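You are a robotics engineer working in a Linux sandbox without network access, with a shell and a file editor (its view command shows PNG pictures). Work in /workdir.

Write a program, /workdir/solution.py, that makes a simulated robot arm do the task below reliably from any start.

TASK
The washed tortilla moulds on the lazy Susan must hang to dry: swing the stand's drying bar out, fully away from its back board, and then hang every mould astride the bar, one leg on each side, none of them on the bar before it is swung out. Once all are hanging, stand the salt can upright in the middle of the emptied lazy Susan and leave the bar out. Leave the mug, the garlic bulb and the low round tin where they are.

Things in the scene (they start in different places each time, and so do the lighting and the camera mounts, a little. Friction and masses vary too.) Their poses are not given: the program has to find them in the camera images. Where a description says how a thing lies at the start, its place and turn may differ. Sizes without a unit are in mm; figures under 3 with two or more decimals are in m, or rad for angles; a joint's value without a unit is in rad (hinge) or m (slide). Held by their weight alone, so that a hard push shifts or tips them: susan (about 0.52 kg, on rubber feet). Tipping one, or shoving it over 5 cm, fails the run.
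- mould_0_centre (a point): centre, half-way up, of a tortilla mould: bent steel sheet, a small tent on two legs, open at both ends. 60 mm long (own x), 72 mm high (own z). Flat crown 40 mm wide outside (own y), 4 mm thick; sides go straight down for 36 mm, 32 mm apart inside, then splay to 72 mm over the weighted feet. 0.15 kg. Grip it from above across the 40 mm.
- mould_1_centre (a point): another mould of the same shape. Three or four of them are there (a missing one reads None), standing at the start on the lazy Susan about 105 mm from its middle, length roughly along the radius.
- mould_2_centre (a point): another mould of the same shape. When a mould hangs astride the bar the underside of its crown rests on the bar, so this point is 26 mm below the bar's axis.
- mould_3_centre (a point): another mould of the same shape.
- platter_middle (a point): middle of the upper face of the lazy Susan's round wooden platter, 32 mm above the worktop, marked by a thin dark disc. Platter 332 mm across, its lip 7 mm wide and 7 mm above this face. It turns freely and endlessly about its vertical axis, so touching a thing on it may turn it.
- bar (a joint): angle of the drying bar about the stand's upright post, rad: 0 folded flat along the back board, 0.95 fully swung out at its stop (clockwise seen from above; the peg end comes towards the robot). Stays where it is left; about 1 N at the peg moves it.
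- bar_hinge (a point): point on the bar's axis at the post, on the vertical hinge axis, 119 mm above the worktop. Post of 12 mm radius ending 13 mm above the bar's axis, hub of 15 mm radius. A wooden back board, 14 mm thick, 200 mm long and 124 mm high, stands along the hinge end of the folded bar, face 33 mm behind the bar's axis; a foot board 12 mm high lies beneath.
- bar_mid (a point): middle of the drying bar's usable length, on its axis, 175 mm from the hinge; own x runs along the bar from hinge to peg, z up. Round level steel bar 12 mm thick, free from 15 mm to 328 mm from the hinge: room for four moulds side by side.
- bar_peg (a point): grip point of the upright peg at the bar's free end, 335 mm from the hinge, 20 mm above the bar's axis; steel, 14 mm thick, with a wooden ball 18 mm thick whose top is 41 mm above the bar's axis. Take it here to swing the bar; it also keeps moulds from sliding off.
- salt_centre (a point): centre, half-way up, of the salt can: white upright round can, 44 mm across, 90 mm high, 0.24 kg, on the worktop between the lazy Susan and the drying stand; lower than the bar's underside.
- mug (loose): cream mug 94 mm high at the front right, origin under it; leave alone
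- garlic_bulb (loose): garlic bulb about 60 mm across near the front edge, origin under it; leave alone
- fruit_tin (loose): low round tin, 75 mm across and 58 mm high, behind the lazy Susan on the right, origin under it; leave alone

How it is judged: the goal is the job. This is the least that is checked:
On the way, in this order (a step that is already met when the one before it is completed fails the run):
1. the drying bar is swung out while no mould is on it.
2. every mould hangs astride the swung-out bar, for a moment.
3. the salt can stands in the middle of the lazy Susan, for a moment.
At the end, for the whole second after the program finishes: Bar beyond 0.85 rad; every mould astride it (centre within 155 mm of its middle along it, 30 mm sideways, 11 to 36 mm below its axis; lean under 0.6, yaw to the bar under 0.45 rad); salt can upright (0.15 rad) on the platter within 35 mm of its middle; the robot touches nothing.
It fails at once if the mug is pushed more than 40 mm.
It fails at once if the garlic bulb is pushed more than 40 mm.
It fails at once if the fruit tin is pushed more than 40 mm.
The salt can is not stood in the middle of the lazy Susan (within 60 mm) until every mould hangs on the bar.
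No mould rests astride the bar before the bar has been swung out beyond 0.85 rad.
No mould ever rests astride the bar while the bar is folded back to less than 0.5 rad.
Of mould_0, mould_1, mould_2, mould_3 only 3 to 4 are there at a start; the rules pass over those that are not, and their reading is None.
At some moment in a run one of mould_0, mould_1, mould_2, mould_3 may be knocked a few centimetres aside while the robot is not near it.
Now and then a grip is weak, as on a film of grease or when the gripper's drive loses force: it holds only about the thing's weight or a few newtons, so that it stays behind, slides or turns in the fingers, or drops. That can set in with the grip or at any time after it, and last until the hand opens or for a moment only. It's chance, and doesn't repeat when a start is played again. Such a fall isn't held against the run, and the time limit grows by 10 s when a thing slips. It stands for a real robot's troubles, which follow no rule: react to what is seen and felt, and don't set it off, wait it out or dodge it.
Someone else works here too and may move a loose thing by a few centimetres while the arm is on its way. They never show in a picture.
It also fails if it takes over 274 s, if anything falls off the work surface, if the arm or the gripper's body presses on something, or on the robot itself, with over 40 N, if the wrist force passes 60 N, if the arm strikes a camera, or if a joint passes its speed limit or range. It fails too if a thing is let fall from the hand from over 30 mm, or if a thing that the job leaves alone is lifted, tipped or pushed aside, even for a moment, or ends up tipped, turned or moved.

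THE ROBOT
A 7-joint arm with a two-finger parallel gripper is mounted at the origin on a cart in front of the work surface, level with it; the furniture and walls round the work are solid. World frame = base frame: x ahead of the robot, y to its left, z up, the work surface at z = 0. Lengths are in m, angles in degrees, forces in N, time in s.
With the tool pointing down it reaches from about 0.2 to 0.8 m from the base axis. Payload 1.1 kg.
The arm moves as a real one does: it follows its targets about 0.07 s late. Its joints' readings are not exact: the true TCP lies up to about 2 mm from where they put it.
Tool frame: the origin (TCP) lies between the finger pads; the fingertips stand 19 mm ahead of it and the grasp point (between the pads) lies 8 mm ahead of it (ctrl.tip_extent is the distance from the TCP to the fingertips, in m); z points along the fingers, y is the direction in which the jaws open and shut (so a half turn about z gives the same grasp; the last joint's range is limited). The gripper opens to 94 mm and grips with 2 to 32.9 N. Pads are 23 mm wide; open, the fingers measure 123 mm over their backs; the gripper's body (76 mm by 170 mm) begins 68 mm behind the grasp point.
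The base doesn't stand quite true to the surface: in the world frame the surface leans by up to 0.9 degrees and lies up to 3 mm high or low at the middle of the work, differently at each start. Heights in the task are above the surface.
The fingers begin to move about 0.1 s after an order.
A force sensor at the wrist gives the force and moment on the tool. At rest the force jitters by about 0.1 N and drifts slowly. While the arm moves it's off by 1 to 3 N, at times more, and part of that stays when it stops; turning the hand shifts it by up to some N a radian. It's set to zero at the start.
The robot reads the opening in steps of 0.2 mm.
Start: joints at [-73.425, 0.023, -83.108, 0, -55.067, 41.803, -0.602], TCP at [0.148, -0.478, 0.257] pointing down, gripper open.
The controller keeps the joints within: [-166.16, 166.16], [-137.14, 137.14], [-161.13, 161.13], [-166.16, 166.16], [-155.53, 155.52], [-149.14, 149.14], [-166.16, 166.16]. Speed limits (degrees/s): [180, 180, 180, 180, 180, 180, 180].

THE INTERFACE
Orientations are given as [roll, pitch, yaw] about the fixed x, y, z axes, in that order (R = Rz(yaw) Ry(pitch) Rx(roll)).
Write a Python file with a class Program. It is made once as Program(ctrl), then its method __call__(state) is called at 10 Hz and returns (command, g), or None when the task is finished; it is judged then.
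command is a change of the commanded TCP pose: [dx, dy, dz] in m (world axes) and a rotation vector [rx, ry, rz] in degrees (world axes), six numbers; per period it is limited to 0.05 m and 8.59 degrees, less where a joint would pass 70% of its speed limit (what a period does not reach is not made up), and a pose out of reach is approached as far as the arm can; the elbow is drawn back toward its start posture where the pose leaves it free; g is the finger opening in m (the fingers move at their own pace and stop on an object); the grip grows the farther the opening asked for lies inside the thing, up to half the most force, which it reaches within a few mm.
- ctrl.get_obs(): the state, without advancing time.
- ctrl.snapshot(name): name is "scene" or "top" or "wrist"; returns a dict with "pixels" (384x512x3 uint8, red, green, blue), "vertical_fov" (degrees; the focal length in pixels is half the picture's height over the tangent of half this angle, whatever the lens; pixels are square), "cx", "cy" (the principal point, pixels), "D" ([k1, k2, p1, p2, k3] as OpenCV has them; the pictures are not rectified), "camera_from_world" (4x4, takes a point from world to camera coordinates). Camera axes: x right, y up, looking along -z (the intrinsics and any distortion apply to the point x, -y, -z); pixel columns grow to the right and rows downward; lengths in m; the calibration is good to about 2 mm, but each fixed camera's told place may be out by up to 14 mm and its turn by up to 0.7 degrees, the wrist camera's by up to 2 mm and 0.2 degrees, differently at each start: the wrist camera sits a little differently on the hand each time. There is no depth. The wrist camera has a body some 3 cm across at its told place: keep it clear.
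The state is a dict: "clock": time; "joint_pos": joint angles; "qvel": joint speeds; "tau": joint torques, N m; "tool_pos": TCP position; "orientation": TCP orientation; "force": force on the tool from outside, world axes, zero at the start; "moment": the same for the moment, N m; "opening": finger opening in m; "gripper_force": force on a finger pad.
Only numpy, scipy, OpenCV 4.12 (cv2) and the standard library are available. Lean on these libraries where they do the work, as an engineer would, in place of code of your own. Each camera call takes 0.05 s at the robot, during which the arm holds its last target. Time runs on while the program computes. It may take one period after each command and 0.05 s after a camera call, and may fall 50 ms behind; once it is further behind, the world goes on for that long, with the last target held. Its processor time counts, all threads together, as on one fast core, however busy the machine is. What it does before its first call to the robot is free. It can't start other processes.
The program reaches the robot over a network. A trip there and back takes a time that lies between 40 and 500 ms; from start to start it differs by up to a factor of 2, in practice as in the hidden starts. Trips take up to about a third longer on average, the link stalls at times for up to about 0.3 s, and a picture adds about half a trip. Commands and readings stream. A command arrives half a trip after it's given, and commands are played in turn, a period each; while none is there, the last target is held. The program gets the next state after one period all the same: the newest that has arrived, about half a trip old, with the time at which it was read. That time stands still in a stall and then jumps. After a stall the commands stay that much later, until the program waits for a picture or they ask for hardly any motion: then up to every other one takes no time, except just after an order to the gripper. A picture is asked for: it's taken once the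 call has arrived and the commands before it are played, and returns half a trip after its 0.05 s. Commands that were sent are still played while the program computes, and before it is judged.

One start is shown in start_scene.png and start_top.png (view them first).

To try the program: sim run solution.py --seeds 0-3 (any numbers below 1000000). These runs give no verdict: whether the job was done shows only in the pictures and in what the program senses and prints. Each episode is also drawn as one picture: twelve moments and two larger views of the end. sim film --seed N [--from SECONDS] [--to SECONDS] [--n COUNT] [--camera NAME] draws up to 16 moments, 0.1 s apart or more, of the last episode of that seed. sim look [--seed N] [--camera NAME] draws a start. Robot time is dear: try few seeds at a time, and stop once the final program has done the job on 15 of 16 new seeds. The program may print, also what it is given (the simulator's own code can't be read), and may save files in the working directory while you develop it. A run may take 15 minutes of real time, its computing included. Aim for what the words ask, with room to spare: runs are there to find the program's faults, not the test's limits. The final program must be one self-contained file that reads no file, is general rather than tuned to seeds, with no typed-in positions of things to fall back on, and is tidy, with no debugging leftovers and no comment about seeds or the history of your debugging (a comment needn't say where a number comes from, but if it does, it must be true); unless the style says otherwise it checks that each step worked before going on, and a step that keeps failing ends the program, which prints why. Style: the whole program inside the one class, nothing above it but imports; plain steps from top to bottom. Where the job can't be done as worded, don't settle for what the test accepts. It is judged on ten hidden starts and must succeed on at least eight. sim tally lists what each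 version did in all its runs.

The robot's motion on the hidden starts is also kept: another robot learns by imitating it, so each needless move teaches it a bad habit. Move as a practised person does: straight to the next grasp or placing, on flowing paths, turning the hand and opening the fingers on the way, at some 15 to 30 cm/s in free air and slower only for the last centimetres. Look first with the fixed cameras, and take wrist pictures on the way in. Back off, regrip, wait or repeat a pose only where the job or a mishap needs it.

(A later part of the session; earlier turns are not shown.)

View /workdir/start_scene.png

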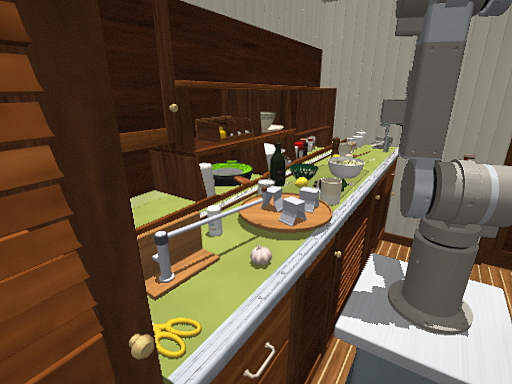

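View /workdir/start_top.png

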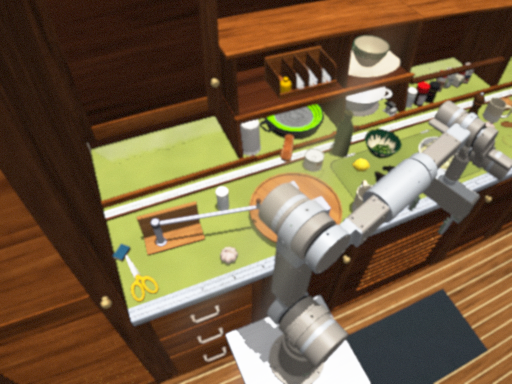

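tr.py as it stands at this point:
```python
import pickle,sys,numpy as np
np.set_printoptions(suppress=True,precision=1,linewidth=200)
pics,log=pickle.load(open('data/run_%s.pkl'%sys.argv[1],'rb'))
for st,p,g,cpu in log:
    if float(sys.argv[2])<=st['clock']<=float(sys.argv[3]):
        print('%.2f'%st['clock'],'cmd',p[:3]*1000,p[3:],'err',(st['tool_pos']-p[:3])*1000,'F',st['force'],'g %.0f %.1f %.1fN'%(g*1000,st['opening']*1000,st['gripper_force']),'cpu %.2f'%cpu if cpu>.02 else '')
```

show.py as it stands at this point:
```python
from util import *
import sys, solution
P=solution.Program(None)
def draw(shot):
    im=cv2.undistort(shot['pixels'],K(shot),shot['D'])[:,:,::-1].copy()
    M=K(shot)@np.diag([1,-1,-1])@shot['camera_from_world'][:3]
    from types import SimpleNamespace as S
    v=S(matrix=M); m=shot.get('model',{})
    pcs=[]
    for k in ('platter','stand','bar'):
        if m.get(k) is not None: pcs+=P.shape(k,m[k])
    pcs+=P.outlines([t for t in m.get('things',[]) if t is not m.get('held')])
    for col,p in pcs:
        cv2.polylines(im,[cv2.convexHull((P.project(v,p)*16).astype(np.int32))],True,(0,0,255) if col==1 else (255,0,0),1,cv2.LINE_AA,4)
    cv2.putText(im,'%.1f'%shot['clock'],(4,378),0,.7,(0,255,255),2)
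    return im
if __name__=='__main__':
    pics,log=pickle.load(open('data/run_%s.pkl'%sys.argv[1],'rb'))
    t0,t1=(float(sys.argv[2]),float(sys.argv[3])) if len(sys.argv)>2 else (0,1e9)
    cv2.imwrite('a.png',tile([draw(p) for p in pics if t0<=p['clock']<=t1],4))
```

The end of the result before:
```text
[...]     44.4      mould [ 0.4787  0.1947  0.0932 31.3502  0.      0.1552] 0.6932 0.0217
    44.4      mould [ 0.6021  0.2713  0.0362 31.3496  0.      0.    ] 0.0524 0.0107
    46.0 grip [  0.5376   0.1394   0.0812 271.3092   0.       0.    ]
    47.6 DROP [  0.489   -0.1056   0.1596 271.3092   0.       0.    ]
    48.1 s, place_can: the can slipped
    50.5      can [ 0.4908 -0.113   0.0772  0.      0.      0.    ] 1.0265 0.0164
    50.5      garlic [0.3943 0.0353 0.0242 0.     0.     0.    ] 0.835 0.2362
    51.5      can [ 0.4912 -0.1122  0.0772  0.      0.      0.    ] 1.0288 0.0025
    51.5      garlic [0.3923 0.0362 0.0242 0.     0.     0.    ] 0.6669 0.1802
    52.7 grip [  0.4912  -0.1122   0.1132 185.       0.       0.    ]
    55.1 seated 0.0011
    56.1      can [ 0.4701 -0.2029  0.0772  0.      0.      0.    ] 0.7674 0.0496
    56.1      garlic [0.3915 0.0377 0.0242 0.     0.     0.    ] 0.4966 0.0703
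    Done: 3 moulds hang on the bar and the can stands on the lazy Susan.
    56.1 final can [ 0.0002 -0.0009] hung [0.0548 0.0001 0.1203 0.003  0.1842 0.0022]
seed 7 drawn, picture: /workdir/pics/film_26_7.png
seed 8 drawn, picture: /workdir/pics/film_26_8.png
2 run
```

```bash
cd /workdir; python3 tr.py 7 16.5 19; python3 tr.py 7 20.3 22; sim film --seed 7 --from 16.8 --to 18.4 --n 8 --camera scene; python3 show.py 7 13 37
```

View /workdir/a.png

```text
16.55 cmd [572.2 131.6  93.3] [191.1   0.    0. ] err [-16.1  -2.8  43.9] F [ 1.9  0.9 -0.1] g 68 67.9 0.0N 
16.65 cmd [572.2 131.6  79.9] [191.1   0.    0. ] err [-7.2 -1.  36.9] F [0.3 1.4 0.9] g 68 67.9 0.0N 
16.75 cmd [572.2 131.6  70.3] [191.1   0.    0. ] err [-0.5  0.3 31.5] F [ 0.6  0.4 -1.2] g 68 67.9 0.0N 
16.85 cmd [572.2 131.6  64.6] [191.1   0.    0. ] err [ 2.6  0.8 24.4] F [ 0.  -0.2  0. ] g 68 67.9 0.0N 
16.95 cmd [572.2 131.6  62.6] [191.1   0.    0. ] err [ 1.2  0.4 14. ] F [-0.6  0.4  0.4] g 68 67.9 0.0N 
17.05 cmd [572.2 131.6  62.6] [191.1   0.    0. ] err [0.5 0.1 5.7] F [-0.5  0.7 -0.6] g 30 67.9 0.0N 
17.15 cmd [572.2 131.6  62.6] [191.1   0.    0. ] err [ 0.2 -0.1  1.9] F [-0.9 -0.1 -0.1] g 30 67.9 0.0N 
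17.25 cmd [572.2 131.6  62.6] [191.1   0.    0. ] err [ 0.3 -0.1  1.4] F [-0.6  0.2  0.1] g 30 65.7 0.0N 
17.35 cmd [572.2 131.6  62.6] [191.1   0.    0. ] err [ 0.4 -0.1  1.4] F [-0.6  0.2  0.1] g 30 49.1 0.0N 
17.45 cmd [572.2 131.6  66.2] [191.1   0.    0. ] err [ 0.5 -0.2 -2.3] F [-0.7  0.4  0.1] g 30 40.0 16.4N 
17.55 cmd [572.2 131.6  77. ] [191.1   0.    0. ] err [  0.5  -0.3 -13.1] F [-0.6  0.5  0.1] g 30 40.0 16.4N 
17.65 cmd [572.2 131.6  95.1] [191.1   0.    0. ] err [  0.5  -0.3 -31.1] F [-0.6 -0.2  0.3] g 30 40.0 12.8N 
17.75 cmd [572.2 131.6 120.3] [191.1   0.    0. ] err [ -3.5  -1.1 -54.5] F [-0.2  0.9 -2.4] g 30 40.0 12.6N 
17.85 cmd [572.2 131.6 148.8] [191.1   0.    0. ] err [ -4.7  -1.4 -67.6] F [-1.2  0.1 -4.5] g 30 40.0 12.6N 
17.95 cmd [572.2 131.6 175.1] [191.1   0.    0. ] err [ -1.9  -0.8 -66.4] F [1.9 1.1 0.2] g 30 33.7 0.0N 
18.05 cmd [572.3 131.2 139.5] [191.1   0.    0. ] err [0. 0. 0.] F [ 1.4 -0.1  1.3] g 60 30.5 0.0N 
18.15 cmd [572.3 131.2 143. ] [191.1   0.    0. ] err [ 0.7  0.2 24.5] F [-2.8  0.8  1.9] g 60 30.1 0.0N 
18.25 cmd [572.3 131.2 153.6] [191.1   0.    0. ] err [ 5.7  0.9 10.5] F [3.2 0.3 2.1] g 60 32.3 0.0N 
18.35 cmd [572.3 131.2 170.8] [191.1   0.    0. ] err [ -0.2  -0.4 -23.2] F [-1.8  0.4 -1.7] g 60 48.9 0.0N 
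18.45 cmd [572.3 131.2 186.7] [191.1   0.    0. ] err [ -1.   -0.6 -37.9] F [-1.2  0.1 -0. ] g 60 58.6 0.0N 
18.55 cmd [572.3 131.2 199.1] [191.1   0.    0. ] err [ -2.1  -0.9 -39.1] F [-1.4  0.3  0.2] g 60 59.8 0.0N 
18.65 cmd [572.3 131.2 207.9] [191.1   0.    0. ] err [ -0.1  -1.1 -28.5] F [ 1.4  1.  -0.1] g 60 60.0 0.0N 
18.75 cmd [572.3 131.2 213.2] [191.1   0.    0. ] err [  0.9  -1.  -17.4] F [-0.1 -0.6  0.2] g 60 60.0 0.0N 
18.85 cmd [572.3 131.2 215. ] [191.1   0.    0. ] err [ 0.8 -1.  -8.4] F [0.9 0.2 1.6] g 60 60.0 0.0N 
18.95 cmd [569.6 130.7 214.1] [191.1   0.    0. ] err [ 3.3 -0.5 -1.4] F [-1.1 -0.1  0.9] g 68 60.0 0.0N 
20.30 cmd [556.7 128.2 117.8] [190.7   0.    0. ] err [ 1.8 -1.2 54.2] F [-1.6  0.4  1.4] g 68 67.9 0.0N 
20.40 cmd [556.7 128.2 101.9] [190.7   0.    0. ] err [ 0.7 -1.4 45. ] F [-0.6  1.9 -0.9] g 68 67.9 0.0N 
20.50 cmd [556.7 128.2  89.5] [190.7   0.    0. ] err [ 0.6 -1.4 36. ] F [-1.4 -0.3 -1. ] g 68 67.9 0.0N 
20.60 cmd [556.7 128.2  80.7] [190.7   0.    0. ] err [ 0.5 -1.5 27.2] F [ 0.3 -0.3 -0.1] g 68 67.9 0.0N 
20.70 cmd [556.7 128.2  75.4] [190.7   0.    0. ] err [ 0.3 -1.5 18.6] F [-1.3 -0.5 -0.5] g 68 67.9 0.0N 
20.80 cmd [556.7 128.2  73.6] [190.7   0.    0. ] err [ 0.3 -1.5 10.3] F [0.5 0.8 0.5] g 68 67.9 0.0N 
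20.90 cmd [556.7 128.2  73.6] [190.7   0.    0. ] err [ 0.2 -1.5  3.9] F [-0.6  1.   0.2] g 30 67.9 0.0N 
21.00 cmd [556.7 128.2  73.6] [190.7   0.    0. ] err [ 0.3 -1.5  1.2] F [-0.6  0.6 -0. ] g 30 67.9 0.0N 
21.10 cmd [556.7 128.2  73.6] [190.7   0.    0. ] err [ 0.5 -1.5  0.9] F [-0.9  0.1  0.1] g 30 65.7 0.0N 
21.20 cmd [556.7 128.2  73.6] [190.7   0.    0. ] err [ 0.4 -1.2  0.9] F [-0.7  0.   0.1] g 30 49.1 0.0N 
21.30 cmd [556.7 128.2  77.2] [190.7   0.    0. ] err [ 0.4 -0.9 -2.7] F [-0.7  0.5  0.4] g 30 40.0 16.4N 
21.40 cmd [556.7 128.2  87.8] [190.7   0.    0. ] err [  0.4  -0.9 -13.3] F [-0.9  0.3  0.5] g 30 40.0 16.4N 
21.50 cmd [556.7 128.2 105.5] [190.7   0.    0. ] err [  0.3  -0.7 -31. ] F [-0.8 -0.3  0.7] g 30 40.0 16.4N 
21.60 cmd [556.7 128.2 130.3] [190.7   0.    0. ] err [ -3.6  -1.  -53.7] F [-1.3  0.2 -3.8] g 30 40.0 16.4N 
21.70 cmd [556.7 128.2 158.5] [190.7   0.    0. ] err [ -4.6  -1.  -66.4] F [-0.5 -1.6 -1.8] g 30 40.0 16.4N 
21.80 cmd [556.9 128.5 183.5] [190.8   0.    0. ] err [ -2.   -0.7 -64.4] F [-0.4 -0.8 -2.3] g 30 40.0 16.4N 
21.90 cmd [558.5 132.  202.1] [191.7   0.    0. ] err [ -2.   -3.9 -53.1] F [ 0.  -0.4 -0.8] g 30 40.0 16.4N 
22.00 cmd [561.8 138.8 215.4] [193.5   0.    0. ] err [ -4.5 -10.5 -39.1] F [-1.4  1.1 -0.3] g 30 40.0 16.4N 
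picture: /workdir/pics/part_2_7.png
```

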